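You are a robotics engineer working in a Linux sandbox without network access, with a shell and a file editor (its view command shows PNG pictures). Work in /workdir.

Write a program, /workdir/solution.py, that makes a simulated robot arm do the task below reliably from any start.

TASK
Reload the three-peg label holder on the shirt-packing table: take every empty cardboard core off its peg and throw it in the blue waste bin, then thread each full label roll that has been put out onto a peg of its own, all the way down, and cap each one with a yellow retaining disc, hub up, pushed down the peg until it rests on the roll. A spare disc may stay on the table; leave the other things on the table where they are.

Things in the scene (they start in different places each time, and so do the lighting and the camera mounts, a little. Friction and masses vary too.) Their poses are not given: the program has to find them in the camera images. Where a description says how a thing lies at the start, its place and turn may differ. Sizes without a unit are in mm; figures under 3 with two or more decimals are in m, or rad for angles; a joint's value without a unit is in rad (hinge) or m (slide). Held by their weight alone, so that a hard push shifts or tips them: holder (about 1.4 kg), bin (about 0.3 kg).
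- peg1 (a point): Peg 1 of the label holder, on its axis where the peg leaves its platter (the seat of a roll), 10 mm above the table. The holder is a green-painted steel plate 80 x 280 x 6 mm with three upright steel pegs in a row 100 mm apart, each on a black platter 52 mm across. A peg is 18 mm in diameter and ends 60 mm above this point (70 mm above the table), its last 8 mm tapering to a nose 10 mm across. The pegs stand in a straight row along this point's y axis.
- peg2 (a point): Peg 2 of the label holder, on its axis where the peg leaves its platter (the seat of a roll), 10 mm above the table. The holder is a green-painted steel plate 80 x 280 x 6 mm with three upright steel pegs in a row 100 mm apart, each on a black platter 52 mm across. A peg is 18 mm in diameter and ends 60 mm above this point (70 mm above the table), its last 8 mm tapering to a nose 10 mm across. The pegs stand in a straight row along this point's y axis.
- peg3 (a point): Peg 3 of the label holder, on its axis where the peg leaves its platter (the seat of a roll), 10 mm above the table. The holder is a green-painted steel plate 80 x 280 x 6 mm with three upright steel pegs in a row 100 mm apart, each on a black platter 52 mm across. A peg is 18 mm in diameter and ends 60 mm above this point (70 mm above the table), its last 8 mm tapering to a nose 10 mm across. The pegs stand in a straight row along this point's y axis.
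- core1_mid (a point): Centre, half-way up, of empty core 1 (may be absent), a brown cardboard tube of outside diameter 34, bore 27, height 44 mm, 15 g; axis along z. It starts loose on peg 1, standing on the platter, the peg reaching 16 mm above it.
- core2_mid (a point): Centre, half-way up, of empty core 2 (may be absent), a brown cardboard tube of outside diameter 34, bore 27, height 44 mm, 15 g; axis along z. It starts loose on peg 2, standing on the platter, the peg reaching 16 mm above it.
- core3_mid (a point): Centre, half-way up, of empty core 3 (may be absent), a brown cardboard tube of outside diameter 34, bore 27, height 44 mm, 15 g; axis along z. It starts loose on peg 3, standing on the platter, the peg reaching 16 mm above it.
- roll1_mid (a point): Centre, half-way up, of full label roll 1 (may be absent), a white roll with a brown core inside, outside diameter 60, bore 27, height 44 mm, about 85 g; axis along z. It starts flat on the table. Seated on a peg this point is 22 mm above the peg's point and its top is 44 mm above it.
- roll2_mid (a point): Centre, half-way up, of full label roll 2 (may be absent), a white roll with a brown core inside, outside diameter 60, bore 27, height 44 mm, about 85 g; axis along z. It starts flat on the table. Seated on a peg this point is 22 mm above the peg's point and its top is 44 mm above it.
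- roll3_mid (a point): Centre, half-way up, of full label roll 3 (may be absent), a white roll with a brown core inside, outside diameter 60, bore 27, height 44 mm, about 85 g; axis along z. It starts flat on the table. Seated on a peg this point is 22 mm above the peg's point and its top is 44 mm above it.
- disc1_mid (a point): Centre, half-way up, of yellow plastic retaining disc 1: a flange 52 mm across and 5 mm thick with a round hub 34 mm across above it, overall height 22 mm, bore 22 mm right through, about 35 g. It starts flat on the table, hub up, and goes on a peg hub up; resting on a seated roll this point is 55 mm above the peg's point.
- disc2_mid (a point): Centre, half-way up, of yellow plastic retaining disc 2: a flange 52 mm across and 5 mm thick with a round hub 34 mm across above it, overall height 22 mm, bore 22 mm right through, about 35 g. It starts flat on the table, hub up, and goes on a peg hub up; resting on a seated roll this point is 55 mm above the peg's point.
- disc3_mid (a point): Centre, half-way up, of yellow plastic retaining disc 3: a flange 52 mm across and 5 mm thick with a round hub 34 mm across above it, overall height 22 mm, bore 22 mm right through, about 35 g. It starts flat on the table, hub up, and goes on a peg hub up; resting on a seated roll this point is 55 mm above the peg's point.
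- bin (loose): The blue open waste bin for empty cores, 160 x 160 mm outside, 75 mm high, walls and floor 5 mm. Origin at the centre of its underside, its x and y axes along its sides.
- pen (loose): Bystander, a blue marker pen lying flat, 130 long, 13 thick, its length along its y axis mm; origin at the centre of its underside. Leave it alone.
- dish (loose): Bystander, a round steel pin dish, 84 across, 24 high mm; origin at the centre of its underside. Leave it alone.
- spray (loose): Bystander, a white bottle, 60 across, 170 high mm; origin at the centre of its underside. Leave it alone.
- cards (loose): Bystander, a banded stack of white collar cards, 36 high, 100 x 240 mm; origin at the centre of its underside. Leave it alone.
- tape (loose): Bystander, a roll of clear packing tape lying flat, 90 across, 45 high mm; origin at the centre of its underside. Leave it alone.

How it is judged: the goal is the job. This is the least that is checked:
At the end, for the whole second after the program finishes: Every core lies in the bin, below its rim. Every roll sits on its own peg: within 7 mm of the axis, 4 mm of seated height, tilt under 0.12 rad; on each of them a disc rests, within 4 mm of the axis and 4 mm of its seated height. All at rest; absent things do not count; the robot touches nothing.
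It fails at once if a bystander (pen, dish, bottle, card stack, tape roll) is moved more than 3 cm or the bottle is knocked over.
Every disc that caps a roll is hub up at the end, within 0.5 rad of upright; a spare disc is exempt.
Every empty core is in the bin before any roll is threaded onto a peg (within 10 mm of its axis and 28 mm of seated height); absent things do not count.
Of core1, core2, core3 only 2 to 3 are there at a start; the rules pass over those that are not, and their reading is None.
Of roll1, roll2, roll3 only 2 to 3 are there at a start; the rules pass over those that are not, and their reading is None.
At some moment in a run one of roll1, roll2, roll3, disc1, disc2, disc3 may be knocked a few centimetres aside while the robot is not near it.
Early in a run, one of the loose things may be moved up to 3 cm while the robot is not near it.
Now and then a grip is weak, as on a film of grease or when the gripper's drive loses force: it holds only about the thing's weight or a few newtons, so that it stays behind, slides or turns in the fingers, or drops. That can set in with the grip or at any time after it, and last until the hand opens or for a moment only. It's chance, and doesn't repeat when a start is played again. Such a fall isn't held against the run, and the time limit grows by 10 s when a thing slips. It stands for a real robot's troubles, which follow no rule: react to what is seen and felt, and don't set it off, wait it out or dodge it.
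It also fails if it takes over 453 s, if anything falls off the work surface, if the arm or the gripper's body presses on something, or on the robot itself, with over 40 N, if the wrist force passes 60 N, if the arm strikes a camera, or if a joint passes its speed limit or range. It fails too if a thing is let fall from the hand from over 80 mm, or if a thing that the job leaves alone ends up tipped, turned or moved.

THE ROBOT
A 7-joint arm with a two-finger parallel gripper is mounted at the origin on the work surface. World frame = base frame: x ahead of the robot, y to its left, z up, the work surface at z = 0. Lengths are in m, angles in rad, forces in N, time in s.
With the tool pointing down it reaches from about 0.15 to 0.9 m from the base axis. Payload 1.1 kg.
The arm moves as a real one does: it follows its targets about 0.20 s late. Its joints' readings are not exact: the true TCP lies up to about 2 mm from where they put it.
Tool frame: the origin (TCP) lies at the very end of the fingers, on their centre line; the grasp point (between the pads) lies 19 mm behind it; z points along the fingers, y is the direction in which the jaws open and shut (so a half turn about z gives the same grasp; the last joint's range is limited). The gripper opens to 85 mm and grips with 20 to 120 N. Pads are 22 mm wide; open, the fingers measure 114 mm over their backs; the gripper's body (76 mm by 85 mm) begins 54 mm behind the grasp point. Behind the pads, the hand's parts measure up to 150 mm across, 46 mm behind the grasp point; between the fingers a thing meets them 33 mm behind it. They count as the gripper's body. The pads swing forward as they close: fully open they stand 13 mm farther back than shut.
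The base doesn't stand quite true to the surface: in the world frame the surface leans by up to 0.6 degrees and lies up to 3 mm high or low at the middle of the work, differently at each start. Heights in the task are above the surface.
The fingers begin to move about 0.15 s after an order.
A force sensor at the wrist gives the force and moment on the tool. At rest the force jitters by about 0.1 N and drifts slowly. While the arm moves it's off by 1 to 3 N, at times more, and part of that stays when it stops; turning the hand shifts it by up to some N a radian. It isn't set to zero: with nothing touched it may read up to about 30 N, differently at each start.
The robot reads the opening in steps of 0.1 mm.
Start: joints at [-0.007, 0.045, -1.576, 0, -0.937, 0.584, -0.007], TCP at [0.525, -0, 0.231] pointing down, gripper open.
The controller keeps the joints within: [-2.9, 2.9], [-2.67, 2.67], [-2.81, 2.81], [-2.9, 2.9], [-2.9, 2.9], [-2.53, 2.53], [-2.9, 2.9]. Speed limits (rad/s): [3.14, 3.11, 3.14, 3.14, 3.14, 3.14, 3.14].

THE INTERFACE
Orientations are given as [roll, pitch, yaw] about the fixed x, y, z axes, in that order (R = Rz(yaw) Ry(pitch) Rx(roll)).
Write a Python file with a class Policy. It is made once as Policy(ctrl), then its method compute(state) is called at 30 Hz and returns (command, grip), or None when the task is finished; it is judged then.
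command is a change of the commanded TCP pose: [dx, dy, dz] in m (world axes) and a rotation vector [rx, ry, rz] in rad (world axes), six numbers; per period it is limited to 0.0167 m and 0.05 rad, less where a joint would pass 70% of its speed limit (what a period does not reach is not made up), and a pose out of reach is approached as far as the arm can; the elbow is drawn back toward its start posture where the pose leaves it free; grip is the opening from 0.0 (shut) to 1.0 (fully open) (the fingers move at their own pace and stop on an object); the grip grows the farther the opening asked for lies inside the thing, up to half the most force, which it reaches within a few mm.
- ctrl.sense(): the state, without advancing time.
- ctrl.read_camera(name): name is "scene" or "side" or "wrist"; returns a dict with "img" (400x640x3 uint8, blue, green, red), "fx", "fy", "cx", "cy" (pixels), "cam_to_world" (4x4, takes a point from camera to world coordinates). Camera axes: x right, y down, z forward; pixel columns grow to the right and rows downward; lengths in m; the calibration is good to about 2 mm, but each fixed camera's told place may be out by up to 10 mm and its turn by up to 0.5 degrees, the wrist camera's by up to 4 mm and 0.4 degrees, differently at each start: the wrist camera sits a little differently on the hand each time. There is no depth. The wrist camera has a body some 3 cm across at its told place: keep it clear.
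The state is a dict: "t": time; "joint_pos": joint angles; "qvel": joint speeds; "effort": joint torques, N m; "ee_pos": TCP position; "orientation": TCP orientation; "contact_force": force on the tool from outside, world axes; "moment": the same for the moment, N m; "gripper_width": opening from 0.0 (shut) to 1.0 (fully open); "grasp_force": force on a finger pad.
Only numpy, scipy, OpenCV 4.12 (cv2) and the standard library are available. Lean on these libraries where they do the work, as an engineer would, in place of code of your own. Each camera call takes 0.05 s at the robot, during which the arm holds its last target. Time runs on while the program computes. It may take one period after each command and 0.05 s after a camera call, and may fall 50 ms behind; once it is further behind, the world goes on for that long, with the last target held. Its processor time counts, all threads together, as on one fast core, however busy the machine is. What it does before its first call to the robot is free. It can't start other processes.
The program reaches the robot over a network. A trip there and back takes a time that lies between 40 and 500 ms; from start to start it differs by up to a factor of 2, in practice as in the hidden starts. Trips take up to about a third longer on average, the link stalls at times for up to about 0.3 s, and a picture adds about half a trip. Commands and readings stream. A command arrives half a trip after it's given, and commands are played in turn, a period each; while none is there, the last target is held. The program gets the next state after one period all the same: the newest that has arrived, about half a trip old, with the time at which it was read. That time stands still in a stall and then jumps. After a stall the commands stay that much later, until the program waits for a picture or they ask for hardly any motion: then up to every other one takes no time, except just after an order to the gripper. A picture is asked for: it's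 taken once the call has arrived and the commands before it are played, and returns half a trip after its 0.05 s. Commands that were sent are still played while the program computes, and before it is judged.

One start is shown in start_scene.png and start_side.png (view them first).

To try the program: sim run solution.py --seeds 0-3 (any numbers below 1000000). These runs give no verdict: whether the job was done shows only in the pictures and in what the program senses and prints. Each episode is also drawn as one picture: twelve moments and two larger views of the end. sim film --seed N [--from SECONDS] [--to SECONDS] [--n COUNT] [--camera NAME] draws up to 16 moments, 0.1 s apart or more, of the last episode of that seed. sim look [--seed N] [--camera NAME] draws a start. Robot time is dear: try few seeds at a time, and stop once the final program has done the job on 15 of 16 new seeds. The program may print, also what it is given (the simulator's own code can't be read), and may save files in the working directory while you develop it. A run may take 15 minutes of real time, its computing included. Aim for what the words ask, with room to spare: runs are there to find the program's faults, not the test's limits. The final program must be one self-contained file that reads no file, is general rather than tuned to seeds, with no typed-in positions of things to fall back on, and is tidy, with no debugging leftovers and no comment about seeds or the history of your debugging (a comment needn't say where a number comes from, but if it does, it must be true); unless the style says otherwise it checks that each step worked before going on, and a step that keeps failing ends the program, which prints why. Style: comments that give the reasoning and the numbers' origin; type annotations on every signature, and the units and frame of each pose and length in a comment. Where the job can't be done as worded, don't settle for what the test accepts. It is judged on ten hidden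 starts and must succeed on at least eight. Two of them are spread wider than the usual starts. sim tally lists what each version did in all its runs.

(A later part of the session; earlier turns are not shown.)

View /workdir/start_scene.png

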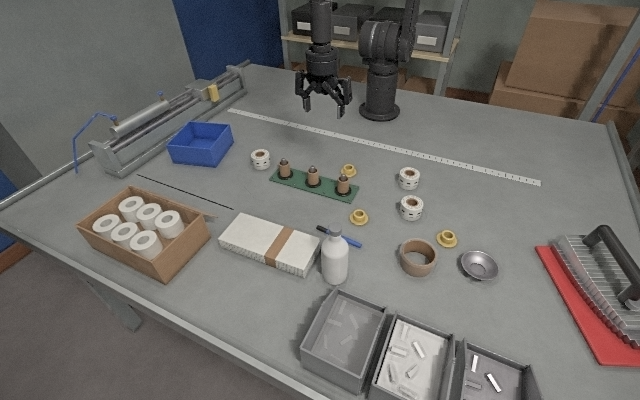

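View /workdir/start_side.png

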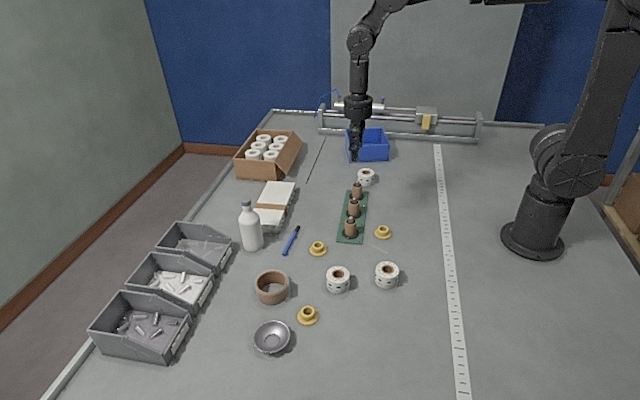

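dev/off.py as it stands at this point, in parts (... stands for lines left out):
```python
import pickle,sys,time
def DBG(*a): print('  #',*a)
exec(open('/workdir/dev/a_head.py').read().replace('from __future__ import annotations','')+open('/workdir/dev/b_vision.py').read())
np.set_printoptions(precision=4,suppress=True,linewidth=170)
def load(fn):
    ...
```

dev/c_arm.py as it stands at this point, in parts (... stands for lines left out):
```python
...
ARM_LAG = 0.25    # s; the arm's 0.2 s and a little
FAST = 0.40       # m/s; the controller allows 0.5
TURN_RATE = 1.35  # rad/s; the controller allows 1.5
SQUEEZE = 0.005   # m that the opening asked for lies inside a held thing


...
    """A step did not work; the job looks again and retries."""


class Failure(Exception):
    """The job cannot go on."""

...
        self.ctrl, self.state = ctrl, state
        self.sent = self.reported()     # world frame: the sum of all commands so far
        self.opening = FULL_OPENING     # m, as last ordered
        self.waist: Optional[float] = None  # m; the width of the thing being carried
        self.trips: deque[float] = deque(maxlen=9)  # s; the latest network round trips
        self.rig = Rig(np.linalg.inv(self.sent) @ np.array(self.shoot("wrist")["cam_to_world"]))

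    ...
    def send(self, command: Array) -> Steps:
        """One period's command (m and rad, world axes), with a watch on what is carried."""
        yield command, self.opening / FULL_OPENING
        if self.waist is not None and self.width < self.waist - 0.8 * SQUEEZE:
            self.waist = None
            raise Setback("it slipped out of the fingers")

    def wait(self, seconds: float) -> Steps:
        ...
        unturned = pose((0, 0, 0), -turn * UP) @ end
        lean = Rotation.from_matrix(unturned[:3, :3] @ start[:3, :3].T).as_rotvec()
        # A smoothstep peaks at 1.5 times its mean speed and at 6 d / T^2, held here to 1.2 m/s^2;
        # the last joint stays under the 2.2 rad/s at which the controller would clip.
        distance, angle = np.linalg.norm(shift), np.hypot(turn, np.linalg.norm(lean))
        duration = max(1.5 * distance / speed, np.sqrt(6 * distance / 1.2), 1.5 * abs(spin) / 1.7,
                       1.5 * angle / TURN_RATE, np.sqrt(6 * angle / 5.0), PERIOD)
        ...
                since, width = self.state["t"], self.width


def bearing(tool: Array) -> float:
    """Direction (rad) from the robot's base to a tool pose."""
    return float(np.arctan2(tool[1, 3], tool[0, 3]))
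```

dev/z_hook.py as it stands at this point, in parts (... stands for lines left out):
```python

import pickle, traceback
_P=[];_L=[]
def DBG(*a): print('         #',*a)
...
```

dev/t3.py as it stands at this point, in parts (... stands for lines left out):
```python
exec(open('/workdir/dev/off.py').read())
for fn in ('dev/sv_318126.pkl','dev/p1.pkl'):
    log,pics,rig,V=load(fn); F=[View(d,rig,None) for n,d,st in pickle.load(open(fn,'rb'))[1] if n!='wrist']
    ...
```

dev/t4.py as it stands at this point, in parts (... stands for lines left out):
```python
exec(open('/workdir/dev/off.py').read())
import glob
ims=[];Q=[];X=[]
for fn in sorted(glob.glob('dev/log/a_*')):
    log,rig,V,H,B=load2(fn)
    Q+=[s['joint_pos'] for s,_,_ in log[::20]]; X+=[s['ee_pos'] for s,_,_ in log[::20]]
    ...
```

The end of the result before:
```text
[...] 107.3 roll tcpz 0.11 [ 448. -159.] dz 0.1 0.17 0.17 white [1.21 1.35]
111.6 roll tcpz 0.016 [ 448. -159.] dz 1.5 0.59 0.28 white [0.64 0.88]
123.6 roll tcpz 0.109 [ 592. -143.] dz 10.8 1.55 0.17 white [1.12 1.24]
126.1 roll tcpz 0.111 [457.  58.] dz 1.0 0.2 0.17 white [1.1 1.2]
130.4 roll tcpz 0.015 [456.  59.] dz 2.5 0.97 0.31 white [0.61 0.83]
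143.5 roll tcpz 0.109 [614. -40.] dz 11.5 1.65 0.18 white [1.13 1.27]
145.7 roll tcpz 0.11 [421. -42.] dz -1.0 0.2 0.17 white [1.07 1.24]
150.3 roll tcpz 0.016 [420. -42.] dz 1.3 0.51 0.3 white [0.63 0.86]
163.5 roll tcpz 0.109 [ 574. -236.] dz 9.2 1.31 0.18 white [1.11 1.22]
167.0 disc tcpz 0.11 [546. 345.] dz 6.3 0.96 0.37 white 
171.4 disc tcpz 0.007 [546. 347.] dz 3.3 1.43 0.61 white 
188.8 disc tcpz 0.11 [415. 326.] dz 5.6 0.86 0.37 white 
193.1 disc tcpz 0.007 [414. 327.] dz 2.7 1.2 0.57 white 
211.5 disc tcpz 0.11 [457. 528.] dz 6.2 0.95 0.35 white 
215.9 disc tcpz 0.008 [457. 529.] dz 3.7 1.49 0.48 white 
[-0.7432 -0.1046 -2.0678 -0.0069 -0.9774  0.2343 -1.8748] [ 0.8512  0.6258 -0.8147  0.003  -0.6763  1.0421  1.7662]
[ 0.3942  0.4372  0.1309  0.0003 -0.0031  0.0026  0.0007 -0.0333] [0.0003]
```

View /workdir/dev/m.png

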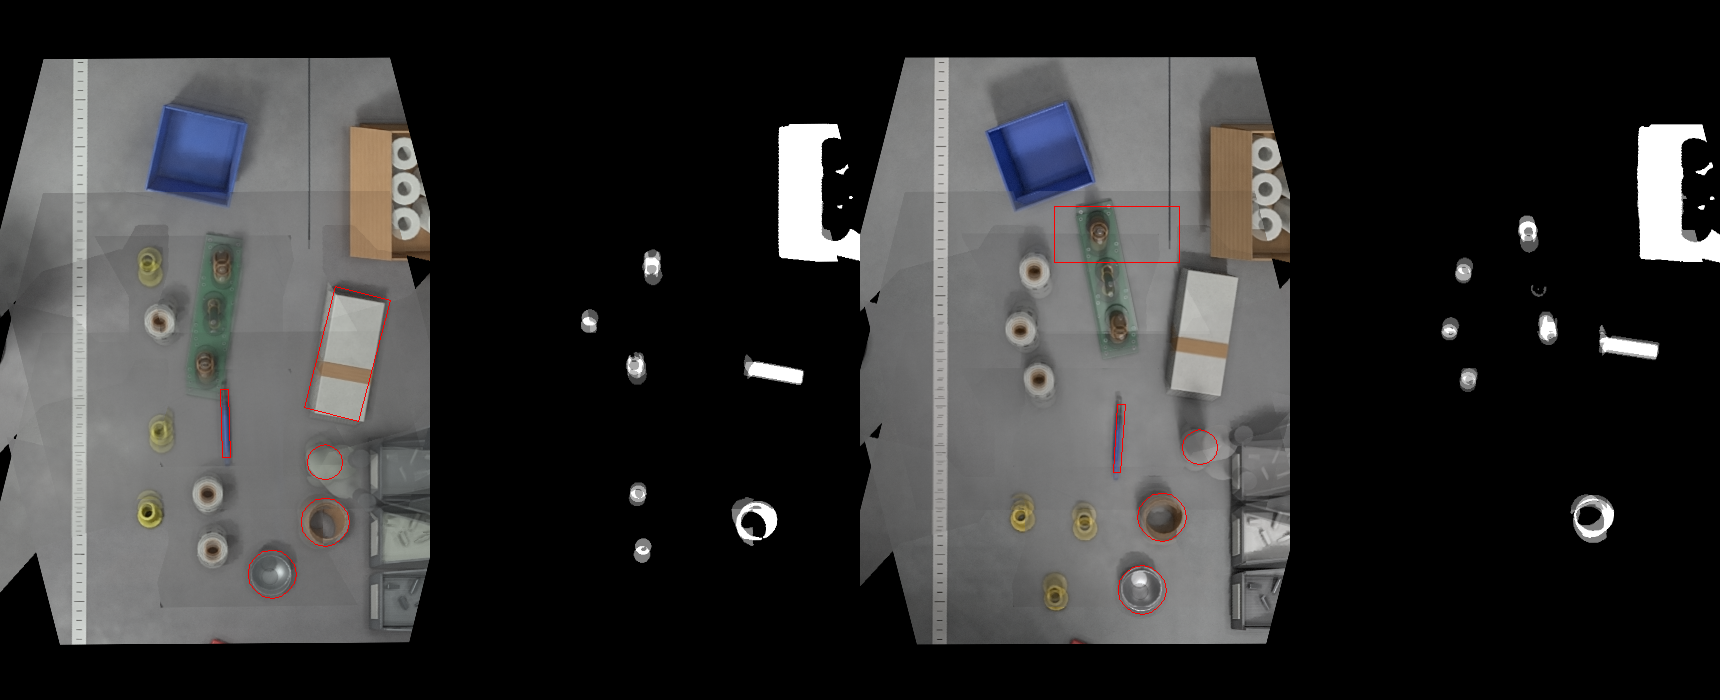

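```bash
cd /workdir; python3 - <<'E'
s=open('dev/a_head.py').read()
a=s.index('@dataclass(frozen=True, eq=False)'); b=s.index('# ---------------------------------------------------------------- the hand')
s=s[:a]+'''@dataclass(frozen=True, eq=False)
class Kind:
    """One sort of thing that is found by its colour. Lengths in m, own frame."""
    name: str
    colour: str
    parts: tuple[Array, ...]  # convex pieces that show that colour
    solid: Array              # points whose convex hull is the whole thing
    waist: float = 0.0        # diameter where the jaws hold it
    grip_z: float = 0.0       # where the TCP goes on its axis

    @property
    def half(self) -> float:
        """Half its height (m)."""
        return float(self.solid[:, 2].max())

    @property
    def size(self) -> float:
        """Diameter (m) of its coloured part."""
        return 2 * float(self.parts[0][:, 0].max())


# A white roll stands out poorly from a grey table, so it is found by the end of its brown core.
# Coloured radii are as the faceted outlines measure in wrist pictures, within 0.4 mm of the sheet.
# All are held above their centre of mass, so that they hang upright even in a weak grip; the disc
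# by its hub, with the fingertips 5 mm above the flange.
CORE = Kind("core", "brown", (cylinder(0.0167, -0.022, 0.022),),
            cylinder(0.017, -0.022, 0.022), 0.034, -0.002)
ROLL = Kind("roll", "brown", (circle(0.0171, 0.022),),
            cylinder(0.030, -0.022, 0.022), 0.060, -0.007)
DISC = Kind("disc", "yellow", (cylinder(0.0256, -0.011, -0.006), cylinder(0.0168, -0.006, 0.011)),
            np.r_[cylinder(0.026, -0.011, -0.006), circle(0.017, 0.011)], 0.034, -0.0025)
FLANGE_Z, FLANGE_WIDTH = -0.0085, 0.052  # the middle of a disc's flange (own frame), its diameter
BIN_BOX = box((-BIN_HALF, BIN_HALF), (-BIN_HALF, BIN_HALF), (0.0, BIN_TOP))  # from its underside
BIN = Kind("bin", "blue", (BIN_BOX,), BIN_BOX)
ROLL_TOP = SEAT + 2 * ROLL.half
# Outer bounds of a peg with what is on it, from its foot; a core or roll has 4.5 mm of play.
PEG_SOLIDS = {"bare": cylinder(0.013, 0.0, PEG_TOP), "core": cylinder(0.022, 0.0, PEG_TOP),
              "roll": cylinder(0.034, 0.0, PEG_TOP), "capped": cylinder(0.034, 0.0, 0.076)}

'''+s[b:]
s=s.replace('''    points = []
    for piece in finger(opening, 1)''','''    points = [circle(0.050, -back, 12) for back in np.arange(0.13, 0.42, 0.03)]  # the wrist
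    for piece in finger(opening, 1)''')
s=s.replace('"""Points (m, tool frame) strewn over the whole hand and its camera, for clearance checks."""','"""Points (m, tool frame) strewn over the hand, its camera and the wrist, to check clearance."""')
s=s.replace('''def gap(''','''def pitch_of(tool: Array) -> float:
    """The pitch (rad) of a tool pose (table frame), as tool_pose counts it."""
    return float(-np.arcsin(tool[2, 0]))


def bearing(tool: Array) -> float:
    """Direction (rad) from the robot's base to a pose (table or world frame)."""
    return float(np.arctan2(tool[1, 3], tool[0, 3]))


def wrist_angle(tool: Array) -> float:
    """About what the last joint reads (rad) at a tool pose (table or world frame)."""
    return float((bearing(tool) - yaw_of(tool) + np.pi) % (2 * np.pi) - np.pi)


def reachable(tool: Array) -> bool:
    """Whether the arm is well inside its range at a tool pose (table frame).

    The last joint ends at 2.9 rad. Leaning the hand turns that joint further, and carries the
    wrist, about 0.33 m behind the TCP, toward the base, out of reach or off to the table's side.
    """
    if abs(pitch_of(tool)) < 0.1:
        return abs(wrist_angle(tool)) <= 2.6
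    x, y, _ = apply(tool, (0.0, 0.0, -0.33))
    return abs(wrist_angle(tool)) <= 2.2 and 0.33 < np.hypot(x, y) < 0.80 and abs(y) < 0.6


def gap(''')
s=s.replace('''        return float(np.arccos(np.clip(self.pose[2, 2], -1, 1)))
''','''        return float(np.arccos(np.clip(self.pose[2, 2], -1, 1)))

    @property
    def flat(self) -> bool:
        """Whether it stands right way up on the table, within what the pictures can tell."""
        return self.tilt < 0.12 and abs(self.pos[2] - self.kind.half) < 0.005
''')
s=s.replace("UP = np.array([0.0, 0.0, 1.0])\n","UP = np.array([0.0, 0.0, 1.0])\nFLIP = np.diag([1.0, -1.0, -1.0, 1.0])  # half a turn about x\n").replace("@ np.diag([1, -1, -1, 1])","@ FLIP")
open('dev/a_head.py','w').write(s)

s=open('dev/b_vision.py').read()
a=s.index('    def off_outline'); b=s.index('# ---------------------------------------------------------------- the holder and')
s=s[:a]+'''    def off_outline(self, outline: Array, kind: Kind, where: Array) -> Array:
        """Signed distance (px) of outline points from a thing posed at where (table frame)."""
        if kind is ROLL and (self.camera[:3, 3] - where[:3, 3]) @ where[:3, 2] < 0:
            where = where @ FLIP  # the end that shows is the one facing the camera
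        return np.min([hull_distance(outline, self.project(apply(where, part)))
                       for part in kind.parts], axis=0)

    def measure(self, outline: Array, z: float) -> tuple[Array, float]:
        """Middle (m, table frame) and greatest width (m) of an outline, if it is at height z."""
        middle, radius = cv2.minEnclosingCircle(outline.astype(np.float32))
        point = self.on_plane(np.array(middle), z)
        depth = (point - self.camera[:3, 3]) @ self.camera[:3, 2]
        return point, float(2 * radius * depth / self.focal[0])

    def patches(self, kind: Kind, z: float, in_view: float) -> list[tuple[Array, Array]]:
        """Outline and middle (m, table frame) of each patch that could be a kind at height z (m).

        in_view is the least share of the outline that must be clear of the hand and the frame.
        """
        found = []
        for outline, share in self.outlines(kind.colour):
            middle, width = self.measure(outline, z)
            if share >= in_view and 0.75 < width / kind.size < 2.0:
                found.append((outline, middle))
        return found


def fit_outline(sights: Sequence[tuple[View, Array]], kind: Kind,
                place: Callable[[Array], Array], pull: Sequence[float]) -> Thing:
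    """Fit a kind of thing to its outline in one or more views.

    place turns the unknowns, in units of about a millimetre and zero at the first guess, into a
    pose (table frame). pull (px per unit) draws each toward zero where the outline leaves it open.
    """
    def misses(x: Array) -> Array:
        where = place(x)
        return np.concatenate([view.off_outline(outline, kind, where) for view, outline in sights]
                              + [x * pull])

    result = least_squares(misses, np.zeros(len(pull)), loss="soft_l1", f_scale=0.7, x_scale=5.0,
                           xtol=1e-3, ftol=1e-3, max_nfev=25)
    return Thing(kind, place(result.x), float(np.abs(result.fun[:-len(pull)]).mean()))


def find_upright(view: View, kind: Kind, base: float, close: bool) -> list[Thing]:
    """Each likely patch, fitted as an upright thing that stands at height base (m, table frame).

    In a close view a thing's apparent size tells its height too, so the height is left free, and
    things half hidden by the hand are still worth fitting.
    """
    found = []
    seen_z = base + kind.half + float(np.concatenate(kind.parts)[:, 2].mean())
    for outline, middle in view.patches(kind, seen_z, 0.5 if close else 0.9):
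        guess = np.r_[middle[:2], base + kind.half]
        found.append(fit_outline([(view, outline)], kind,
                                 lambda d: pose(guess + d * (1, 1, close) / 1e3), (0.02, 0.02, 0.1)))
    return found


def is_white(view: View, roll: Thing) -> bool:
    """Whether a supposed roll's top is brighter than the table; a lit one reads 1.2 to 1.5 times."""
    face = view.sample(view.grey, view.project(roll.pos + circle(0.024, ROLL.half)))
    return bool(np.median(face) > 1.1 * np.median(view.grey[:280]))


def fit_any_way_up(sights: Sequence[tuple[View, Array]], kind: Kind, guess: Array) -> Thing:
    """Fit position and axis to outlines from several views; guess is near it (m, table frame)."""
    turns = [(0.0, 0.0)] + [(yaw, np.pi / 2) for yaw in np.arange(4) * np.pi / 4]
    if kind is DISC:  # it can also lie hub down, or lean on the rims of flange and hub
        turns = [(0.0, 0.0), (0.0, np.pi)] + [(yaw, 2.06) for yaw in np.arange(6) * np.pi / 3]
    fits = []
    for yaw, tilt in turns:
        start = pose(guess, yaw * UP) @ pose((0, 0, 0), (0.0, tilt, 0.0))
        fits.append(fit_outline(sights, kind, lambda d: start @ pose(d[:3] / 1e3, (*d[3:] / 30, 0.0)),
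                                [0.02] * 5))
    best = min(fits, key=lambda thing: thing.misfit)
    DBG("anyway", kind.name, len(sights), [round(f.misfit, 2) for f in fits], (best.pos * 1e3).round(1), best.pose[:3, 2].round(2))
    if kind is not DISC and best.tilt > np.pi / 2:  # a core's or a roll's ends are alike
        best.pose = best.pose @ FLIP
    return best


def fit_in_hand(view: View, kind: Kind, expected: Array) -> Optional[Array]:
    """A held thing's pose (tool frame), given where it was; None if it can't be made out.

    The pads fix it along y, and a slip slides it along the fingers or turns it about y.
    """
    outlines = [outline for outline, _ in view.outlines(kind.colour)
                if np.median(np.abs(view.off_outline(outline, kind, view.tool @ expected))) < 40]
    if not outlines:
        return None
    centre = expected[:3, 3]
    found = fit_outline(
        [(view, np.concatenate(outlines))], kind,
        lambda d: view.tool @ pose(centre + d[:3] / 1e3, (0, d[3] / 30, 0)) @ pose(-centre) @ expected,
        (1.5, 1.5, 0.1, 0.3))
    where = np.linalg.inv(view.tool) @ found.pose
    DBG("held", kind.name, len(outlines), ((where - expected)[:3, 3] * 1e3).round(1), "tilt", round(where[0, 2], 3), round(found.misfit, 2))
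    return where if found.misfit < 1.5 else None


'''+s[b:]
s=s.replace('''for view in views], z) > 0.3).astype(np.uint8)''','''for view in views], z) > agree).astype(np.uint8)''')
s=s.replace('''                   size: tuple[float, float]) -> Optional[Array]:''','''                   size: tuple[float, float], agree: float) -> Optional[Array]:''')
s=s.replace('''None if none is within a factor of two."""''','''None if none is within a factor of two.

    agree is the share of the views that must show the colour at a place.
    """''')
s=s.replace("find_rectangle(wrist, colour, z, patch)","find_rectangle(wrist, colour, z, patch, 0.6)")
a=s.index('def refit_holder'); b=s.index('# ---------------------------------------------------------------- bystanders')
s=s[:a]+'''def refit_holder(view: View, holder: Array, reach: float) -> Optional[Array]:
    """The holder's pose (table frame) from one close view, if within reach (m) of the pose given.

    None unless three landmarks agree on it to within 1.2 px; the worst are dropped in turn.
    """
    def place(x: Array) -> Array:
        return holder @ flat_pose(x[0] / 1e3, x[1] / 1e3, x[2] / 100)

    seen = find_marks(view, holder, reach)
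    while len(seen) >= 3:
        marks, pixels = MARKS[[i for i, _ in seen]], np.array([pixel for _, pixel in seen])
        result = least_squares(lambda x: (view.project(apply(place(x), marks)) - pixels).ravel(),
                               np.zeros(3), loss="soft_l1", f_scale=0.5)
        misses = np.linalg.norm(result.fun.reshape(-1, 2), axis=1)
        if misses.max() < 1.2:
            DBG("refit", len(seen), result.x.round(2), result.fun.std().round(2))
            return place(result.x)
        del seen[int(misses.argmax())]
    DBG("refit failed")
    return None


def fit_bin(views: Sequence[View], guess: Array) -> Optional[Array]:
    """The bin's pose (table frame) from its blue outline, starting at a guess; None if unseen."""
    sights = [(view, outline) for view in views
              for outline, middle in view.patches(BIN, BIN_TOP / 2, 0.1)
              if gap(middle, guess[:3, 3]) < 0.11]
    if not sights:
        return None
    found = fit_outline(sights, BIN, lambda d: guess @ flat_pose(d[0] / 1e3, d[1] / 1e3, d[2] / 100),
                        [0.02] * 3)
    DBG("bin", len(sights), found.pos[:2].round(4), round(yaw_of(found.pose), 3), round(found.misfit, 2))
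    return found.pose if found.misfit < 5.0 else None


'''+s[b:]
open('dev/b_vision.py','w').write(s)

s=open('dev/c_arm.py').read()
s=s[:s.index('def bearing')]
s=s.replace("SQUEEZE = 0.005   # m that the opening asked for lies inside a held thing","SQUEEZE = 0.007   # m that the order lies inside a thing's stated width; gives about 57 N\nFIRM = 15.0       # N on a pad; a sound grip is never under 20")
s=s.replace('''class Failure''','''class Slip(Setback):
    """The grip did not hold."""


class Failure''')
s=s.replace('''        self.waist: Optional[float] = None  # m; the width of the thing being carried
''','''        self.holding = False
''')
s=s.replace('''        if self.waist is not None and self.width < self.waist - 0.8 * SQUEEZE:
            self.waist = None
            raise Setback("it slipped out of the fingers")''','''        if self.holding and self.width < self.opening + 0.001:  # nothing stops the jaws any more
            self.holding = False
            raise Slip("it slipped out of the fingers")''')
s=s.replace('''        distance, angle = np.linalg.norm(shift), np.hypot(turn, np.linalg.norm(lean))''','''        # leaning moves the whole arm, so it goes at half the rate.
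        distance, angle = np.linalg.norm(shift), np.hypot(turn, 2 * np.linalg.norm(lean))''').replace("would clip.","would clip;")
a=s.index('    def jaws')
s=s[:a]+'''    def release(self, opening: float) -> Steps:
        """Open the jaws to this width (m) and wait for them."""
        self.holding, self.opening = False, min(opening, FULL_OPENING)
        yield from self.catch_up()
        for _ in range(30):
            if self.width > self.opening - 0.002:
                return
            yield from self.wait(PERIOD)

    def close(self, waist: float) -> Steps:
        """Close on a thing of this width (m) and check by feel that it is held.

        The pads swing forward as they squeeze and would press the thing on the table with 30 N
        or more, so the squeeze is slow and the arm rises 1.5 mm meanwhile.
        """
        for self.opening in np.linspace(self.opening, waist, 7):
            yield from self.wait(PERIOD)
        rise = 0.0015 / 14 * UP
        for self.opening in np.linspace(waist, waist - SQUEEZE, 14):
            self.sent = pose(rise) @ self.sent
            yield from self.send(np.r_[rise, 0.0, 0.0, 0.0])
        yield from self.settle()
        DBG("grip", round(self.width * 1e3, 1), round(self.state["grasp_force"], 1))
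        if not waist - SQUEEZE + 0.0015 < self.width < waist + 0.003:
            raise Setback(f"the jaws closed to {self.width * 1e3:.0f} mm, not {waist * 1e3:.0f}")
        if self.state["grasp_force"] < FIRM:
            raise Slip("the grip is weak")
        self.holding = True


'''
open('dev/c_arm.py','w').write(s)
E
cat > dev/d_job.py <<'E'
# ---------------------------------------------------------------- the job
CLEAR_Z = 0.098   # m; clears all but the bottle, with 22 mm to spare over a capped peg
HIGH_Z = 0.195    # m; clears the bottle too
HOVER_Z = 0.118   # m; TCP height for a close look
CARRY = 0.30      # m/s with a load, so that one that slips out is not flung far
# Survey poses: TCP x, y, z (m, table frame) and yaw. Their pictures overlap and cover the arm's
# reach to 0.6 m either side; looking from opposite headings also exposes the camera's offset.
SURVEY = [(0.55, -0.44, 0.38, -np.pi / 2), (0.55, -0.17, 0.38, -np.pi / 2),
          (0.55, 0.11, 0.38, -np.pi / 2), (0.55, 0.49, 0.38, np.pi / 2),
          (0.55, 0.21, 0.38, np.pi / 2)]
# More of them, square to those, for something that has fallen and shows only from one side.
SEARCH = [(0.68, 0.25, 0.32, 0.0), (0.68, -0.25, 0.32, 0.0),
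          (0.32, -0.25, 0.32, 0.0), (0.32, 0.25, 0.32, 0.0)]
PLAY = 0.014      # m that the jaws open beyond a thing's width to go around it
LEAN = (-1.0, 0.75)  # rad; pitches at which the hand's body and its camera still clear the table
UPRIGHT = 0.35    # rad; a thing turned less than this in the fingers can still be threaded
BLOCKED = 12.0    # N; well above the 3 N the sensor is off by in motion
TOUCH = 4.0       # N; well above a roll's weight and what the sensor keeps after a move
TRIES = 6         # attempts in a row without progress that end the job


def lean_in_hand(in_hand: Array) -> float:
    """How far (rad) a held thing's axis (tool frame) leans toward the camera from upright."""
    return float(np.arctan2(in_hand[0, 2], -in_hand[2, 2]))


def carrying(in_hand: Array, centre: Array, yaw: float, pitch: float) -> Array:
    """The tool pose that puts a held thing's centre at a point (m); both in the table frame."""
    tool = tool_pose((0, 0, 0), yaw, pitch)
    return pose(centre - apply(tool, in_hand[:3, 3])) @ tool


class Job:
    """What is known of the table, and the steps of the task. All in the table frame."""

    def __init__(self, ctrl: Any, state: dict) -> None:
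        self.arm = Arm(ctrl, state)
        self.holder = np.eye(4)
        self.bin = np.eye(4)
        self.calibrated = False
        self.threading = False              # set once every core is known to be in the bin
        self.pegs = ["bare"] * 3            # each a key of PEG_SOLIDS
        self.loose: list[Thing] = []        # what lies on the table
        self.bystanders: list[Obstacle] = []
        self.total = {CORE: 2, ROLL: 2, DISC: 3}  # the fewest there can be; raised as more are seen
        self.binned = 0                     # cores in the bin
        self.bin_fill = np.zeros((0, 3))    # m; points of the bin's floor that cores cover
        self.load: Optional[Thing] = None   # the thing last reached for, where it then lay
        self.in_hand = np.eye(4)            # its pose in the tool frame while it is held
        self.mishap = np.zeros(3)           # m; where the hand was at the last setback
        self.attempts = 0                   # since the last progress

    def say(self, text: str) -> None:
        """Print a line of the run's log."""
        print(f"{self.arm.state['t']:6.1f} s  {text}")

    def peg(self, index: int) -> Array:
        """A peg's foot (m, table frame)."""
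        return apply(self.holder, (0.0, PEG_Y[index], 0.0))

    def count(self, kind: Kind) -> int:
        """How many things of a kind are accounted for."""
        states = {CORE: ("core",), ROLL: ("roll", "capped"), DISC: ("capped",)}[kind]
        return (sum(state in states for state in self.pegs) + (self.binned if kind is CORE else 0)
                + sum(thing.kind is kind for thing in self.loose))

    # ------------------------------------------------------------ planning
    def solids(self) -> list[Array]:
        """Convex bounds (m, table frame) of the loose things, the pegs and the bin."""
        return ([apply(thing.pose, thing.kind.solid) for thing in self.loose]
                + [self.peg(i) + PEG_SOLIDS[state] for i, state in enumerate(self.pegs)]
                + [apply(self.bin, BIN.solid)])

    def rooms(self, tools: Sequence[Array], points: Array, spare: Optional[Array] = None) -> Array:
        """Clearance (m) of points (tool frame) at each tool pose, ignoring what is at spare (m)."""
        plate = box((-PLATE_HALF[0], PLATE_HALF[0]), (-PLATE_HALF[1], PLATE_HALF[1]), (0.0,))
        obstacles = [*self.bystanders, Obstacle(apply(self.holder, plate), SEAT)]
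        obstacles += [Obstacle(solid, solid[:, 2].max()) for solid in self.solids()
                      if spare is None or gap(solid.mean(0), spare) > 0.015]
        return clearance(np.array([apply(tool, points) for tool in tools]), obstacles)

    def best_pose(self, point: Array, opening: float, yaw: float) -> tuple[Array, float]:
        """The upright tool pose with its TCP at point (m) that leaves most room, and that room (m).

        Room beyond 12 mm is worth nothing more; among equals the heading nearest to yaw wins.
        """
        turns = np.arange(-31, 32) * 0.1
        tools = [tool_pose(point, yaw + turn) for turn in turns]
        room = self.rooms(tools, hand_points(opening), point)
        best = np.argmax(np.minimum(room, 0.012) - 0.002 * np.abs(turns) + [reachable(t) for t in tools])
        DBG("yaw", round(yaw + turns[best], 2), "room", round(room[best] * 1e3, 1))
        return tools[best], float(room[best])

    def plan_grasp(self, thing: Thing) -> tuple[Array, float, float]:
        """The tool pose (table frame) to grasp a thing, its width (m) there, and the room (m) left."""
        kind = thing.kind
        if thing.tilt < 0.12:
            tool, room = self.best_pose(thing.pos + kind.grip_z * UP, kind.waist + PLAY,
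                                        yaw_of(self.holder))
            return tool, kind.waist, room
        # The jaws go across a tipped thing's axis, and the hand leans the way the thing does, so
        # that leaning back stands it up. A tipped disc is taken by its flange.
        waist, middle, depth = kind.waist, thing.pos, 0.012 if kind is ROLL else 0.007
        if thing.tilt < 0.6:
            middle, depth = apply(thing.pose, kind.grip_z * UP), 0.0
        elif kind is DISC:
            waist, middle = FLANGE_WIDTH, apply(thing.pose, FLANGE_Z * UP)
        heading = np.arctan2(thing.pose[1, 2], thing.pose[0, 2])
        # Which way it leans hardly matters for a thing that is upside down.
        turns = np.arange(12) * np.pi / 6 if thing.tilt > 2.9 else (0.0, np.pi)
        tools, costs = [], []
        for turn in turns:
            for pitch in [0.0] if kind is CORE else np.linspace(*LEAN, 8):
                tool = pose(middle) @ tool_pose((0, 0, 0), heading + turn, pitch) @ pose(depth * UP)
                lean = lean_in_hand(np.linalg.inv(tool) @ thing.pose)
                left = abs(lean + np.clip(-lean, *LEAN))  # tilt that remains when it is set down
                tools.append(tool)
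                costs.append(0.010 * left + 0.003 * abs(pitch) + (not reachable(tool))
                             + 0.03 * abs(lean) * (thing.tilt < 0.6))
        room = self.rooms(tools, hand_points(waist + PLAY), thing.pos)
        best = np.argmax(np.minimum(room, 0.020) - costs)
        DBG("odd grasp", round(yaw_of(tools[best]), 2), round(pitch_of(tools[best]), 2), "room", round(room[best] * 1e3, 1))
        return tools[best], waist, float(room[best])

    def hang(self, tool: Array) -> float:
        """How far (m) the load reaches below the TCP at a tool pose (table frame)."""
        if not self.arm.holding:
            return 0.0
        return max(float(tool[2, 3] - apply(tool @ self.in_hand, self.load.kind.solid)[:, 2].min()), 0.0)

    def travel(self, goal: Array) -> Steps:
        """Go up, across and down to goal (table frame), over the bottle if it is in the way."""
        arm, start = self.arm, self.arm.target
        hang = max(self.hang(start), self.hang(goal))
        ends = np.array([(*p[:2, 3], max(p[2, 3], CLEAR_Z + hang), bearing(p) - wrist_angle(p), pitch_of(p))
                         for p in (start, goal)])
        hand = np.r_[hand_points(arm.opening + PLAY), circle(0.030, hang, 8)]
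        sweep = np.array([apply(tool_pose(way[:3], *way[3:]), hand) for way in np.linspace(*ends, 30)])
        room = clearance(sweep, [other for other in self.bystanders if other.top > CLEAR_Z])
        if room.min() < min(0.020, room[0] - 0.002, room[-1] - 0.002):
            ends[:, 2] = np.maximum(ends[:, 2], HIGH_Z + hang)
        for waypoint in (raised(start, ends[0, 2]), raised(goal, ends[1, 2]), goal):
            if not np.allclose(waypoint, arm.target, atol=1e-5):
                yield from arm.glide(waypoint, CARRY if arm.holding else FAST)

    # ------------------------------------------------------------ looking
    def look_from(self, poses: Sequence[Sequence[float]]) -> Steps:
        """Wrist views from TCP x, y, z (m, table frame) and yaw, all of them above the bottle."""
        arm, views = self.arm, []
        if arm.target[2, 3] < HIGH_Z - 0.005:
            yield from arm.glide(raised(arm.target, HIGH_Z))
        for *position, yaw in poses:
            yield from arm.glide(tool_pose(position, yaw))
            views.append((yield from arm.look()))
        return views

    def look_at_holder(self, rough: Array, earlier: Sequence[View]) -> Steps:
        """Find the holder exactly, from near its rough pose, and read the pegs.

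        The first time, it also serves to calibrate the camera, along with the earlier views.
        """
        turns = (0.0,) if self.calibrated else (np.pi / 2, 0.0)
        views = yield from self.look_from([(*rough[:2, 3], HIGH_Z, yaw_of(rough) + t) for t in turns])
        holder = (refit_holder(views[-1], rough, 0.012) if self.calibrated
                  else calibrate([*earlier, *views], rough))
        if holder is None:
            raise Setback("the holder's screws and pegs are not where its plate puts them")
        self.holder, self.calibrated = holder, True
        self.pegs = [self.read_peg(views[-1], i) for i in range(3)]

    def survey(self) -> Steps:
        """Look over the whole table and rebuild what is known of it."""
        arm = self.arm
        views = yield from self.look_from(SURVEY[:1])  # to one side, where the arm hides little
        fixed = [View(arm.shoot(name), arm.rig, None) for name in ("scene", "side")]
        views += yield from self.look_from(SURVEY[1:])
        plate = find_rectangle(views, "green", PLATE_TOP, (2 * PLATE_HALF[0], 2 * PLATE_HALF[1]), 0.3)
        if plate is None:
            raise Setback("the holder is not to be seen")
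        yield from self.look_at_holder(plate, views)
        # Seen aslant, the bin's walls make its patch some 20 mm wider than it is.
        guess = find_rectangle(views, "blue", BIN_TOP / 2, (0.18, 0.18), 0.3)
        found = None if guess is None else fit_bin(views, guess)
        if found is None:
            raise Setback("the bin is not to be seen")
        self.bin = found
        self.bystanders = find_bystanders(views, fixed)
        self.find_loose(views)
        for kind in (CORE, ROLL, DISC):
            self.total[kind] = max(self.total[kind], self.count(kind))
            if self.count(kind) < self.total[kind] and not (kind is CORE and self.threading):
                yield from self.search(kind, views)
        self.say(f"pegs: {', '.join(self.pegs)}; on the table: "
                 + (", ".join(thing.kind.name for thing in self.loose) or "nothing"))
        DBG([(t.kind.name, (t.pos * 1e3).round().tolist(), round(t.misfit, 2)) for t in self.loose])
        if not self.threading and self.binned == self.total[CORE]:
            self.threading = True

    def find_loose(self, views: Sequence[View]) -> None:
        """List the rolls and discs that stand on the table, each from the view it fits best.

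        True ones fit to about 0.2 px. Anything on the holder or in the bin is not loose.
        """
        seen = [thing for view in views for kind in (ROLL, DISC)
                for thing in find_upright(view, kind, 0.0, close=False)
                if thing.misfit < 0.3 or thing.misfit < 0.7 and (kind is DISC or is_white(view, thing))]
        self.loose = []
        for thing in sorted(seen, key=lambda t: t.misfit):
            on_holder, in_bin = (np.abs(apply(np.linalg.inv(frame), thing.pos)[:2])
                                 for frame in (self.holder, self.bin))
            if ((on_holder > np.add(PLATE_HALF, 0.015)).any() and in_bin.max() > BIN_HALF
                    and all(gap(thing.pos, other.pos) > 0.04 for other in self.loose)):
                self.loose.append(thing)

    def unexplained(self, view: View, kind: Kind) -> list[tuple[Array, Array]]:
        """Outline and middle (m, table frame) of the likely patches that no known thing explains."""
        known = [view.project(solid) for solid in self.solids()]
        return [(outline, middle) for outline, middle in view.patches(kind, 0.025, 0.8)
                if all(np.mean(hull_distance(outline, solid) < 3) < 0.8 for solid in known)]

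    def search(self, kind: Kind, views: Sequence[View]) -> Steps:
        """Find a thing that is unaccounted for, starting near the last setback."""
        if kind is CORE and self.load is not None and (yield from self.look_in_bin()):
            return
        tried: list[Array] = []
        for wider in (False, True):
            if wider:
                views = yield from self.look_from(SEARCH)
            places = [middle for view in views for _, middle in self.unexplained(view, kind)
                      if 0.2 < np.hypot(*middle[:2]) < 0.85]  # within reach
            for place in sorted(places, key=lambda p: gap(p, self.mishap)):
                if len(tried) < 2 + wider and all(gap(place, other) > 0.05 for other in tried):
                    tried.append(place)
                    thing = yield from self.inspect(kind, place)
                    if thing is not None:
                        self.loose.append(thing)
                        return

    def inspect(self, kind: Kind, place: Array) -> Steps:
        """See from three sides how a thing near place (m) lies; returns it, or None if not there."""
        yaw = float(np.arctan2(place[1], place[0]))
        around = apply(flat_pose(place[0], place[1], yaw),
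                       [(0.0, 0.13, HIGH_Z), (0.07, 0.0, HIGH_Z), (0.0, -0.13, HIGH_Z)])
        sights, middles = [], []
        for view in (yield from self.look_from([(*point, yaw) for point in around])):
            near = [patch for patch in self.unexplained(view, kind) if gap(patch[1], place) < 0.07]
            if near:
                outline, middle = max(near, key=lambda patch: cv2.contourArea(np.float32(patch[0])))
                sights.append((view, outline))
                middles.append(middle)
        if len(sights) < 2:
            DBG("inspect: too few sights", place)
            return None
        thing = fit_any_way_up(sights, kind, np.mean(middles, axis=0))
        if thing.misfit > 1.5 or not 0.0 < thing.pos[2] < 0.11:
            return None
        self.say(f"found a {kind.name} tilted by {np.degrees(thing.tilt):.0f} degrees")
        return thing

    def read_peg(self, view: View, index: int) -> str:
        """What a close view shows on a peg."""
        foot = self.peg(index)
        if not self.threading:
            # A core's rim is looked for on the side away from the camera: on the near side the
            # brass collar at the peg's foot shows in the same place. A core fills about 0.3 of it.
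            rim = np.concatenate([circle(r, ROLL_TOP) for r in np.arange(0.010, 0.022, 0.001)])
            rim = rim[rim[:, :2] @ (foot - view.camera[:3, 3])[:2] > 0]
            share = view.sample(view.mask("brown"), view.project(foot + rim)).mean()
            DBG("peg", index, "brown", round(float(share), 2))
            return "core" if share > 0.1 else "bare"
        # Seated means within the play of the bore, and at the right height as near as can be seen.
        for state, kind, base, play in (("capped", DISC, ROLL_TOP, 0.004), ("roll", ROLL, SEAT, 0.007)):
            for thing in find_upright(view, kind, base, close=True):
                ray = thing.pos - view.camera[:3, 3]
                high = thing.pos[2] - base - kind.half
                seated = thing.pos - ray * high / ray[2]
                if gap(seated, foot) < 0.03:
                    DBG("peg", index, kind.name, ((seated - foot) * 1e3).round(1), "high", round(high * 1e3, 1), round(thing.misfit, 2))
                if gap(seated, foot) < play and abs(high) < 0.008 and thing.misfit < 1.2:
                    return state
        return "bare"

    def look_at_peg(self, index: int) -> Steps:
        """From a hover over a peg, refresh the holder's pose and what is on that peg."""
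        view = yield from self.arm.look()
        holder = refit_holder(view, self.holder, 0.007)
        if holder is not None:
            self.holder = holder
        elif not self.threading:  # with no rolls on it, plenty of its landmarks are in view
            raise Setback("the holder is not where it was")
        self.pegs[index] = self.read_peg(view, index)

    def look_at_bin(self) -> Steps:
        """Hover with the whole bin in view and refresh its pose; returns the view."""
        yaw = (yaw_of(self.bin) + np.pi / 4) % (np.pi / 2) - np.pi / 4
        yield from self.travel(tool_pose(apply(flat_pose(*self.bin[:2, 3], yaw), (0.01, 0.0, 0.17)), yaw))
        view = yield from self.arm.look()
        found = fit_bin([view], flat_pose(*self.bin[:2, 3], yaw))
        if found is None:
            raise Setback("the bin is not where it was")
        self.bin = found
        return view

    def look_in_bin(self) -> Steps:
        """See where the cores lie in the bin; True, and one more is counted, if there is a new one."""
        view = yield from self.look_at_bin()
        step = 0.003
        across = np.arange(-BIN_HALF + BIN_WALL, BIN_HALF - BIN_WALL, step)
        floor = box(across, across, (BIN_WALL + CORE.half,))
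        fill = floor[view.sample(view.mask("brown"), view.project(apply(self.bin, floor))) > 0]
        DBG("bin fill", len(fill) * 9, len(self.bin_fill) * 9)
        # A core covers about 1000 mm^2; a fifth of that allows for one half hidden by another.
        if (len(fill) - len(self.bin_fill)) * step ** 2 < 200e-6:
            return False
        self.bin_fill, self.binned = fill, self.binned + 1
        self.progress(f"{self.binned} of {self.total[CORE]} cores in the bin")
        return True

    def look_at_thing(self, thing: Thing) -> Steps:
        """Hover over a thing and refresh its pose, and its neighbours', which may have been knocked."""
        yield from self.travel(raised(self.plan_grasp(thing)[0], HOVER_Z))
        view = yield from self.arm.look()
        seen = [fit for kind in (ROLL, DISC) for fit in find_upright(view, kind, 0.0, close=True)
                if all(gap(fit.pos, self.peg(i)) > 0.035 for i in range(3))]
        # Nearest pairs first, so that a knocked thing is not mistaken for one that stayed put.
        pairs = sorted(((gap(old.pos, fit.pos), old, fit) for old in self.loose for fit in seen
                        if old.kind is fit.kind and old.flat), key=lambda pair: pair[0])
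        paired: list[Thing] = []
        for moved, old, fit in pairs:
            if moved < 0.10 and old not in paired and fit not in paired and (fit.flat or old is thing):
                old.pose, old.misfit = fit.pose, fit.misfit
                paired += [old, fit]
                if old is thing: DBG("pick", thing.kind.name, round(moved * 1e3, 1), round(fit.misfit, 2), "dz", round((fit.pos[2] - fit.kind.half) * 1e3, 1))
        if thing not in paired:
            raise Setback(f"the {thing.kind.name} is not where it was")
        if not thing.flat or thing.misfit > 1.0:
            self.loose.remove(thing)
            found = yield from self.inspect(thing.kind, view.on_plane(view.project(thing.pos), 0.025))
            if found is None:
                raise Setback(f"can't make out how the {thing.kind.name} lies")
            thing.pose = found.pose
            self.loose.append(thing)

    # ------------------------------------------------------------ handling
    def descend(self, goal: Array, speed: float) -> Steps:
        """Go down to goal (table frame) at up to speed (m/s); if blocked, back off and say so."""
        arm = self.arm
        start, rest = arm.target, arm.force

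        def blocked() -> bool:
            return bool(np.linalg.norm(arm.force - rest) > BLOCKED)

        stopped = yield from arm.glide(goal, speed, blocked)
        if not stopped:
            yield from arm.catch_up()
        if stopped or blocked():
            yield from arm.glide(start)
            raise Setback("something is in the way")

    def press(self, goal: Array, above: float) -> Steps:
        """Feel the way down from above (m) over goal (table frame) until the load bears on something.

        The readings come late and the arm is stiff, some 10 N/mm, so it goes in steps and waits
        for each. It gives up 4 mm below goal: a weak grip lets the load slide, so nothing is felt.
        """
        arm = self.arm
        rest = arm.force
        for height in np.arange(above - 0.0015, -0.0046, -0.0015):
            yield from arm.glide(pose(height * UP) @ goal, 0.02)
            yield from arm.catch_up()
            DBG("press", round(height * 1e3, 1), (arm.force - rest).round(1))
            if (arm.force - rest)[2] > TOUCH:
                return

    def grip(self, thing: Thing, grasp: Array, waist: float) -> Steps:
        """Go to the grasp pose (table frame) from above and close on a thing that is waist (m) wide."""
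        arm = self.arm
        arm.opening = waist + PLAY
        hover = raised(grasp, max(HOVER_Z, grasp[2, 3] + 0.06))
        yield from self.travel(hover)
        yield from arm.trim()
        yield from arm.glide(hover)
        self.load, self.in_hand = thing, np.linalg.inv(grasp) @ thing.pose
        yield from self.descend(grasp, 0.15)
        yield from arm.close(waist)

    def pick(self, thing: Thing) -> Steps:
        """Take a thing from the table."""
        yield from self.grip(thing, *self.plan_grasp(thing)[:2])
        self.loose.remove(thing)

    def let_go(self) -> Steps:
        """Open the jaws just enough, and rise to a hover."""
        arm = self.arm
        yield from arm.release(min(arm.opening + SQUEEZE + PLAY, max(arm.width + PLAY, arm.opening)))
        yield from arm.glide(raised(arm.target, max(arm.target[2, 3], HOVER_Z)))

    def put_down(self, doubt: float) -> Steps:
        """Stand the load on a free part of the table, as upright as the hand can lean.

        doubt (m) is how much lower it may hang than is thought.
        """
        arm, kind = self.arm, self.load.kind
        pitch = float(np.clip(-lean_in_hand(self.in_hand), *LEAN))
        tools = []
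        for spot in box(np.arange(0.32, 0.63, 0.05), np.arange(-0.30, 0.46, 0.05), (0.0,)):
            # Leaning sideways takes only the forearm's roll; leaning in line would fold the arm.
            for turn in (np.pi / 2, -np.pi / 2) if abs(pitch) > UPRIGHT else (0.0,):
                tool = carrying(self.in_hand, spot, np.arctan2(spot[1], spot[0]) + turn, pitch)
                tools.append(raised(tool, self.hang(tool)))
        room = self.rooms(tools, np.r_[hand_points(arm.opening + 2 * PLAY), apply(self.in_hand, kind.solid)])
        far = np.array([gap(tool[:3, 3], arm.target[:3, 3]) for tool in tools])
        goal = tools[np.argmax(np.minimum(room, 0.05) - 0.03 * far + [reachable(t) for t in tools])]
        DBG("put down", goal[:3, 3].round(3), round(yaw_of(goal), 2), round(pitch, 2))
        yield from self.travel(raised(goal, CLEAR_Z + goal[2, 3]))
        yield from arm.trim()
        yield from arm.glide(raised(goal, CLEAR_Z + goal[2, 3]))
        yield from self.descend(pose(doubt * UP) @ goal, 0.10)
        yield from self.press(goal, doubt)
        yield from self.let_go()
        self.loose.append(Thing(kind, pose((*apply(goal, self.in_hand[:3, 3])[:2], kind.half))))
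        self.say(f"set the {kind.name} down to take it afresh")

    def drop_in_bin(self) -> Steps:
        """Let the held core go over the emptiest part of the bin."""
        arm = self.arm
        yield from self.look_at_bin()
        spots = np.array([(x, 0.0, 0.0) for x in (0.042, -0.042, 0.0)])  # bin frame; jaws along y
        crowd = [np.sum(np.linalg.norm((self.bin_fill - spot)[:, :2], axis=1) < 0.020) for spot in spots]
        release = tool_pose(apply(self.bin, spots[np.argmin(crowd)]), yaw_of(self.bin))
        # 28 mm over the floor: well inside the walls, yet clear even if the core has slid down.
        release = raised(release, BIN_WALL + self.hang(release) + 0.028)
        yield from arm.glide(raised(release, CLEAR_Z + self.hang(release)), CARRY)
        yield from self.descend(release, 0.15)
        yield from self.let_go()
        if not (yield from self.look_in_bin()):
            raise Setback("the core is not to be seen in the bin")

    def clear_peg(self, index: int) -> Steps:
        """Take the core off a peg to the bin. Closing the jaws centres it, so they aim at the peg."""
        self.arm.opening = CORE.waist + PLAY
        core = Thing(CORE, pose(self.peg(index) + (SEAT + CORE.half) * UP))
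        yield from self.travel(raised(self.plan_grasp(core)[0], HOVER_Z))
        yield from self.look_at_peg(index)
        if self.pegs[index] != "core":
            raise Setback(f"there is no core on peg {index + 1} after all")
        core.pose = pose(self.peg(index) + (SEAT + CORE.half) * UP)
        yield from self.grip(core, *self.plan_grasp(core)[:2])
        yield from self.drop_in_bin()
        self.pegs[index] = "bare"

    def clear_stray(self, core: Thing) -> Steps:
        """Take a fallen core to the bin."""
        yield from self.pick(core)
        yield from self.drop_in_bin()

    def thread(self, thing: Thing, index: int) -> Steps:
        """Put a roll on a bare peg, or a disc on the roll there."""
        arm, kind = self.arm, thing.kind
        base, result = (SEAT, "roll") if kind is ROLL else (ROLL_TOP, "capped")
        if thing.flat:
            arm.opening = kind.waist + PLAY
            yield from self.look_at_thing(thing)
            if self.awkward(thing) > min(self.awkward(t) for t in self.loose if t.kind is kind):
                return  # an easier one goes first, and this one may then be spare
        yield from self.pick(thing)
        if thing.tilt > UPRIGHT:
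            yield from self.put_down(0.008)
            return

        seat = (base + kind.half) * UP
        tool, _ = self.best_pose(self.peg(index) + seat + kind.grip_z * UP, kind.waist + PLAY,
                                 yaw_of(self.holder))
        yield from self.travel(raised(tool, CLEAR_Z + self.hang(tool)))
        view = yield from arm.look()
        # The same picture shows how the thing sits in the fingers and where the peg is.
        scenery = view.clear.copy()
        for other in self.loose:
            if other.kind is DISC and kind is DISC:  # yellow behind yellow would spoil the outline
                view.hide(apply(other.pose, DISC.solid))
        in_hand = fit_in_hand(view, kind, self.in_hand)
        if in_hand is not None:
            self.in_hand = in_hand
        lean = lean_in_hand(self.in_hand)
        if in_hand is None or abs(lean) > UPRIGHT:
            raise Setback(f"the {kind.name} has turned in the fingers")
        view.clear = scenery
        view.hide(apply(view.tool @ in_hand, kind.solid))
        holder = refit_holder(view, self.holder, 0.007)
        self.holder = self.holder if holder is None else holder  # the load may hide too much of it

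        # A lean under 0.1 rad is within both the measuring error and the play of the bore.
        seated = carrying(in_hand, self.peg(index) + seat, yaw_of(tool), -lean * (abs(lean) > 0.1))
        to_tip = PEG_TOP - base
        yield from arm.trim()
        yield from arm.glide(pose((to_tip + 0.015) * UP) @ seated)
        yield from self.descend(pose((to_tip + 0.003) * UP) @ seated, 0.06)
        # Only 3 mm onto the nose at first: a miss then gives a push of some 30 N, not a crash.
        yield from self.descend(pose((to_tip - 0.003) * UP) @ seated, 0.02)
        yield from self.descend(pose(0.002 * UP) @ seated, 0.06)
        yield from self.press(seated, 0.002)
        yield from self.let_go()
        yield from self.look_at_peg(index)
        if self.pegs[index] != result:
            raise Setback(f"the {kind.name} does not sit right on peg {index + 1}")
        self.progress(f"{kind.name} on peg {index + 1}")

    # ------------------------------------------------------------ the whole task
    def progress(self, text: str) -> None:
        """Note a step that is done and checked."""
        self.attempts = 0
        self.say(text)

    def awkward(self, thing: Thing) -> int:
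        """0 for a thing that is easy to take, 1 if it is hemmed in, 2 if it must be stood up first."""
        return 2 if thing.tilt > UPRIGHT else int(self.plan_grasp(thing)[2] < 0.003)

    def next_step(self) -> Optional[Steps]:
        """The next thing to do, given what is known; None when nothing is left."""
        if not self.threading:
            strays = [thing for thing in self.loose if thing.kind is CORE]
            if strays:
                return self.clear_stray(strays[0])
            # A fresh survey confirms that no core is left, and sees what has been moved meanwhile.
            return self.clear_peg(self.pegs.index("core")) if "core" in self.pegs else self.survey()
        for kind, state in ((ROLL, "bare"), (DISC, "roll")):
            free = [i for i in range(3) if self.pegs[i] == state]
            choices = [(self.awkward(thing), thing) for thing in self.loose if thing.kind is kind]
            if free and choices:
                _, _, thing, index = min(((rank, gap(thing.pos, self.peg(i)), thing, i)
                                          for rank, thing in choices for i in free), key=lambda c: c[:2])
                return self.thread(thing, index)
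            if free and self.count(kind) < self.total[kind]:
                self.say(f"a {kind.name} is missing")
                return self.survey()
        return None

    def recover(self, reason: Setback) -> Steps:
        """Get the hand empty and free, then look again."""
        arm = self.arm
        self.mishap = arm.tool[:3, 3]
        if arm.holding:
            yield from self.put_down(0.020)
        else:
            yield from self.let_go()
        if isinstance(reason, Slip) and gap(self.mishap, self.load.pos) < 0.015:
            # It stayed behind or fell straight back; the close look before a grasp will tell.
            on_peg = self.load.kind is CORE and any(gap(self.load.pos, self.peg(i)) < 0.01 for i in range(3))
            if on_peg or self.load.flat and self.load.kind is not CORE:
                if not on_peg and self.load not in self.loose:
                    self.loose.append(self.load)
                return
        yield from self.survey()

    def run(self) -> Steps:
        """Do the task. It is done when nothing is left to do after a last look at the holder."""
        step, trouble, checked = self.survey(), "things are missing", False
        while True:
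            self.attempts += 1
            if self.attempts > TRIES:
                if self.arm.holding:
                    yield from self.put_down(0.020)
                raise Failure(f"no progress in {TRIES} attempts; last: {trouble}")
            try:
                yield from step
                step = self.next_step()
                if step is None and checked:
                    break
                checked = step is None
                step = step or self.look_at_holder(self.holder, [])
            except Setback as reason:
                self.say(f"setback: {reason}")
                step, trouble, checked = self.recover(reason), str(reason), False
        self.say(f"done; pegs: {', '.join(self.pegs)}; {self.binned} cores in the bin")


class Policy:
    """Plays the job one control period at a time."""

    def __init__(self, ctrl: Any) -> None:
        self.job = Job(ctrl, ctrl.sense())
        self.steps = self.job.run()

    def compute(self, state: dict) -> Optional[tuple[Array, float]]:
        """The next (command, grip), or None when the job is done or given up."""
        self.job.arm.state = state
        try:
            return next(self.steps, None)
        except (Failure, Setback) as reason:
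            self.job.say(f"giving up: {reason}")
            return None
E
python3 - <<'E'
s=open('/workdir/dev/z_hook.py').read()
s=s.replace("import pickle, traceback","import pickle, traceback, time\n_T0=time.time();_TP=[0.]\n_sh=Arm.shoot\ndef _shoot(s,c):\n    t=time.time(); r=_sh(s,c); _TP[0]+=time.time()-t; return r\nArm.shoot=_shoot").replace("print(n)","print(n,'wall',round(time.time()-_T0),'in pictures',round(_TP[0]),len(_P),'trip',np.median(s.job.arm.trips))")
open('/workdir/dev/z_hook.py','w').write(s)
E
cat > dev/t5.py <<'E'
exec(open('/workdir/dev/off.py').read())
import glob
for fn in sorted(glob.glob('dev/log/a_*')):
    log,rig,V,H,B=load2(fn)
    for v in V:
        w=v.st['gripper_width']*85
        if v.on_wrist and v.t>60 and v.st['grasp_force']>10 and (w>50 or v.t>115):
            k=ROLL if w>50 else DISC
            print(round(v.t),round(v.tool[2,3],3),end=' '); fit_in_hand(v,k,FLIP@pose((.007 if w>50 else .004)*UP))
E
python3 dev/t5.py
```

```text
70 0.015   # held roll 1 [-0.3 -0.1 -1.4] tilt 0.019 0.3
73 0.108   # held roll 1 [-0.2  0.  -1. ] tilt 0.013 0.29
88 0.015   # held roll 1 [ 0.   0.  -1.8] tilt 0.021 0.33
90 0.108   # held roll 1 [ 0.2 -0.  -1.8] tilt 0.02 0.31
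105 0.016   # held roll 1 [-0.4 -0.  -1.1] tilt 0.016 0.31
109 0.107   # held roll 1 [-0.5 -0.  -0.8] tilt 0.013 0.31
124 0.007   # held disc 1 [-1.3 -0.3  0.4] tilt -0.098 0.3
126 0.099   # held disc 1 [-1.  -0.2  0.6] tilt -0.018 0.46
141 0.008   # held disc 1 [-0.7 -0.3 -0.1] tilt -0.101 0.3
143 0.099   # held disc 1 [-0.6 -0.2  0.3] tilt -0.022 0.45
157 0.008   # held disc 1 [-0.5 -0.2  0.3] tilt -0.087 0.31
160 0.099   # held disc 1 [-0.3 -0.2  0.6] tilt -0.026 0.45
112 0.016   # held roll 1 [-0.3 -0.2 -0.2] tilt 0.003 0.28
114 0.108   # held roll 1 [-0.4 -0.2  0.4] tilt 0.004 0.3
130 0.015   # held roll 1 [-0.4 -0.2 -1.2] tilt 0.005 0.3
133 0.108   # held roll 1 [-0.5 -0.2 -0.7] tilt 0.005 0.3
150 0.016   # held roll 1 [-1.  -0.2  0. ] tilt 0.004 0.29
153 0.107   # held roll 1 [-1.2 -0.2  0.7] tilt 0.002 0.28
171 0.007   # held disc 1 [-0.6 -0.4 -1. ] tilt -0.137 0.35
175 0.099   # held disc 1 [-0.7 -0.5 -0.7] tilt -0.1 0.42
193 0.007   # held disc 1 [-0.6 -0.4 -0.4] tilt -0.132 0.34
197 0.099   # held disc 1 [-0.5 -0.5 -0.4] tilt -0.139 0.42
216 0.008   # held disc 1 [-0.7 -0.4 -0.6] tilt -0.095 0.38
221 0.099   # held disc 1 [-0.6 -0.6 -0.7] tilt -0.115 0.38
```

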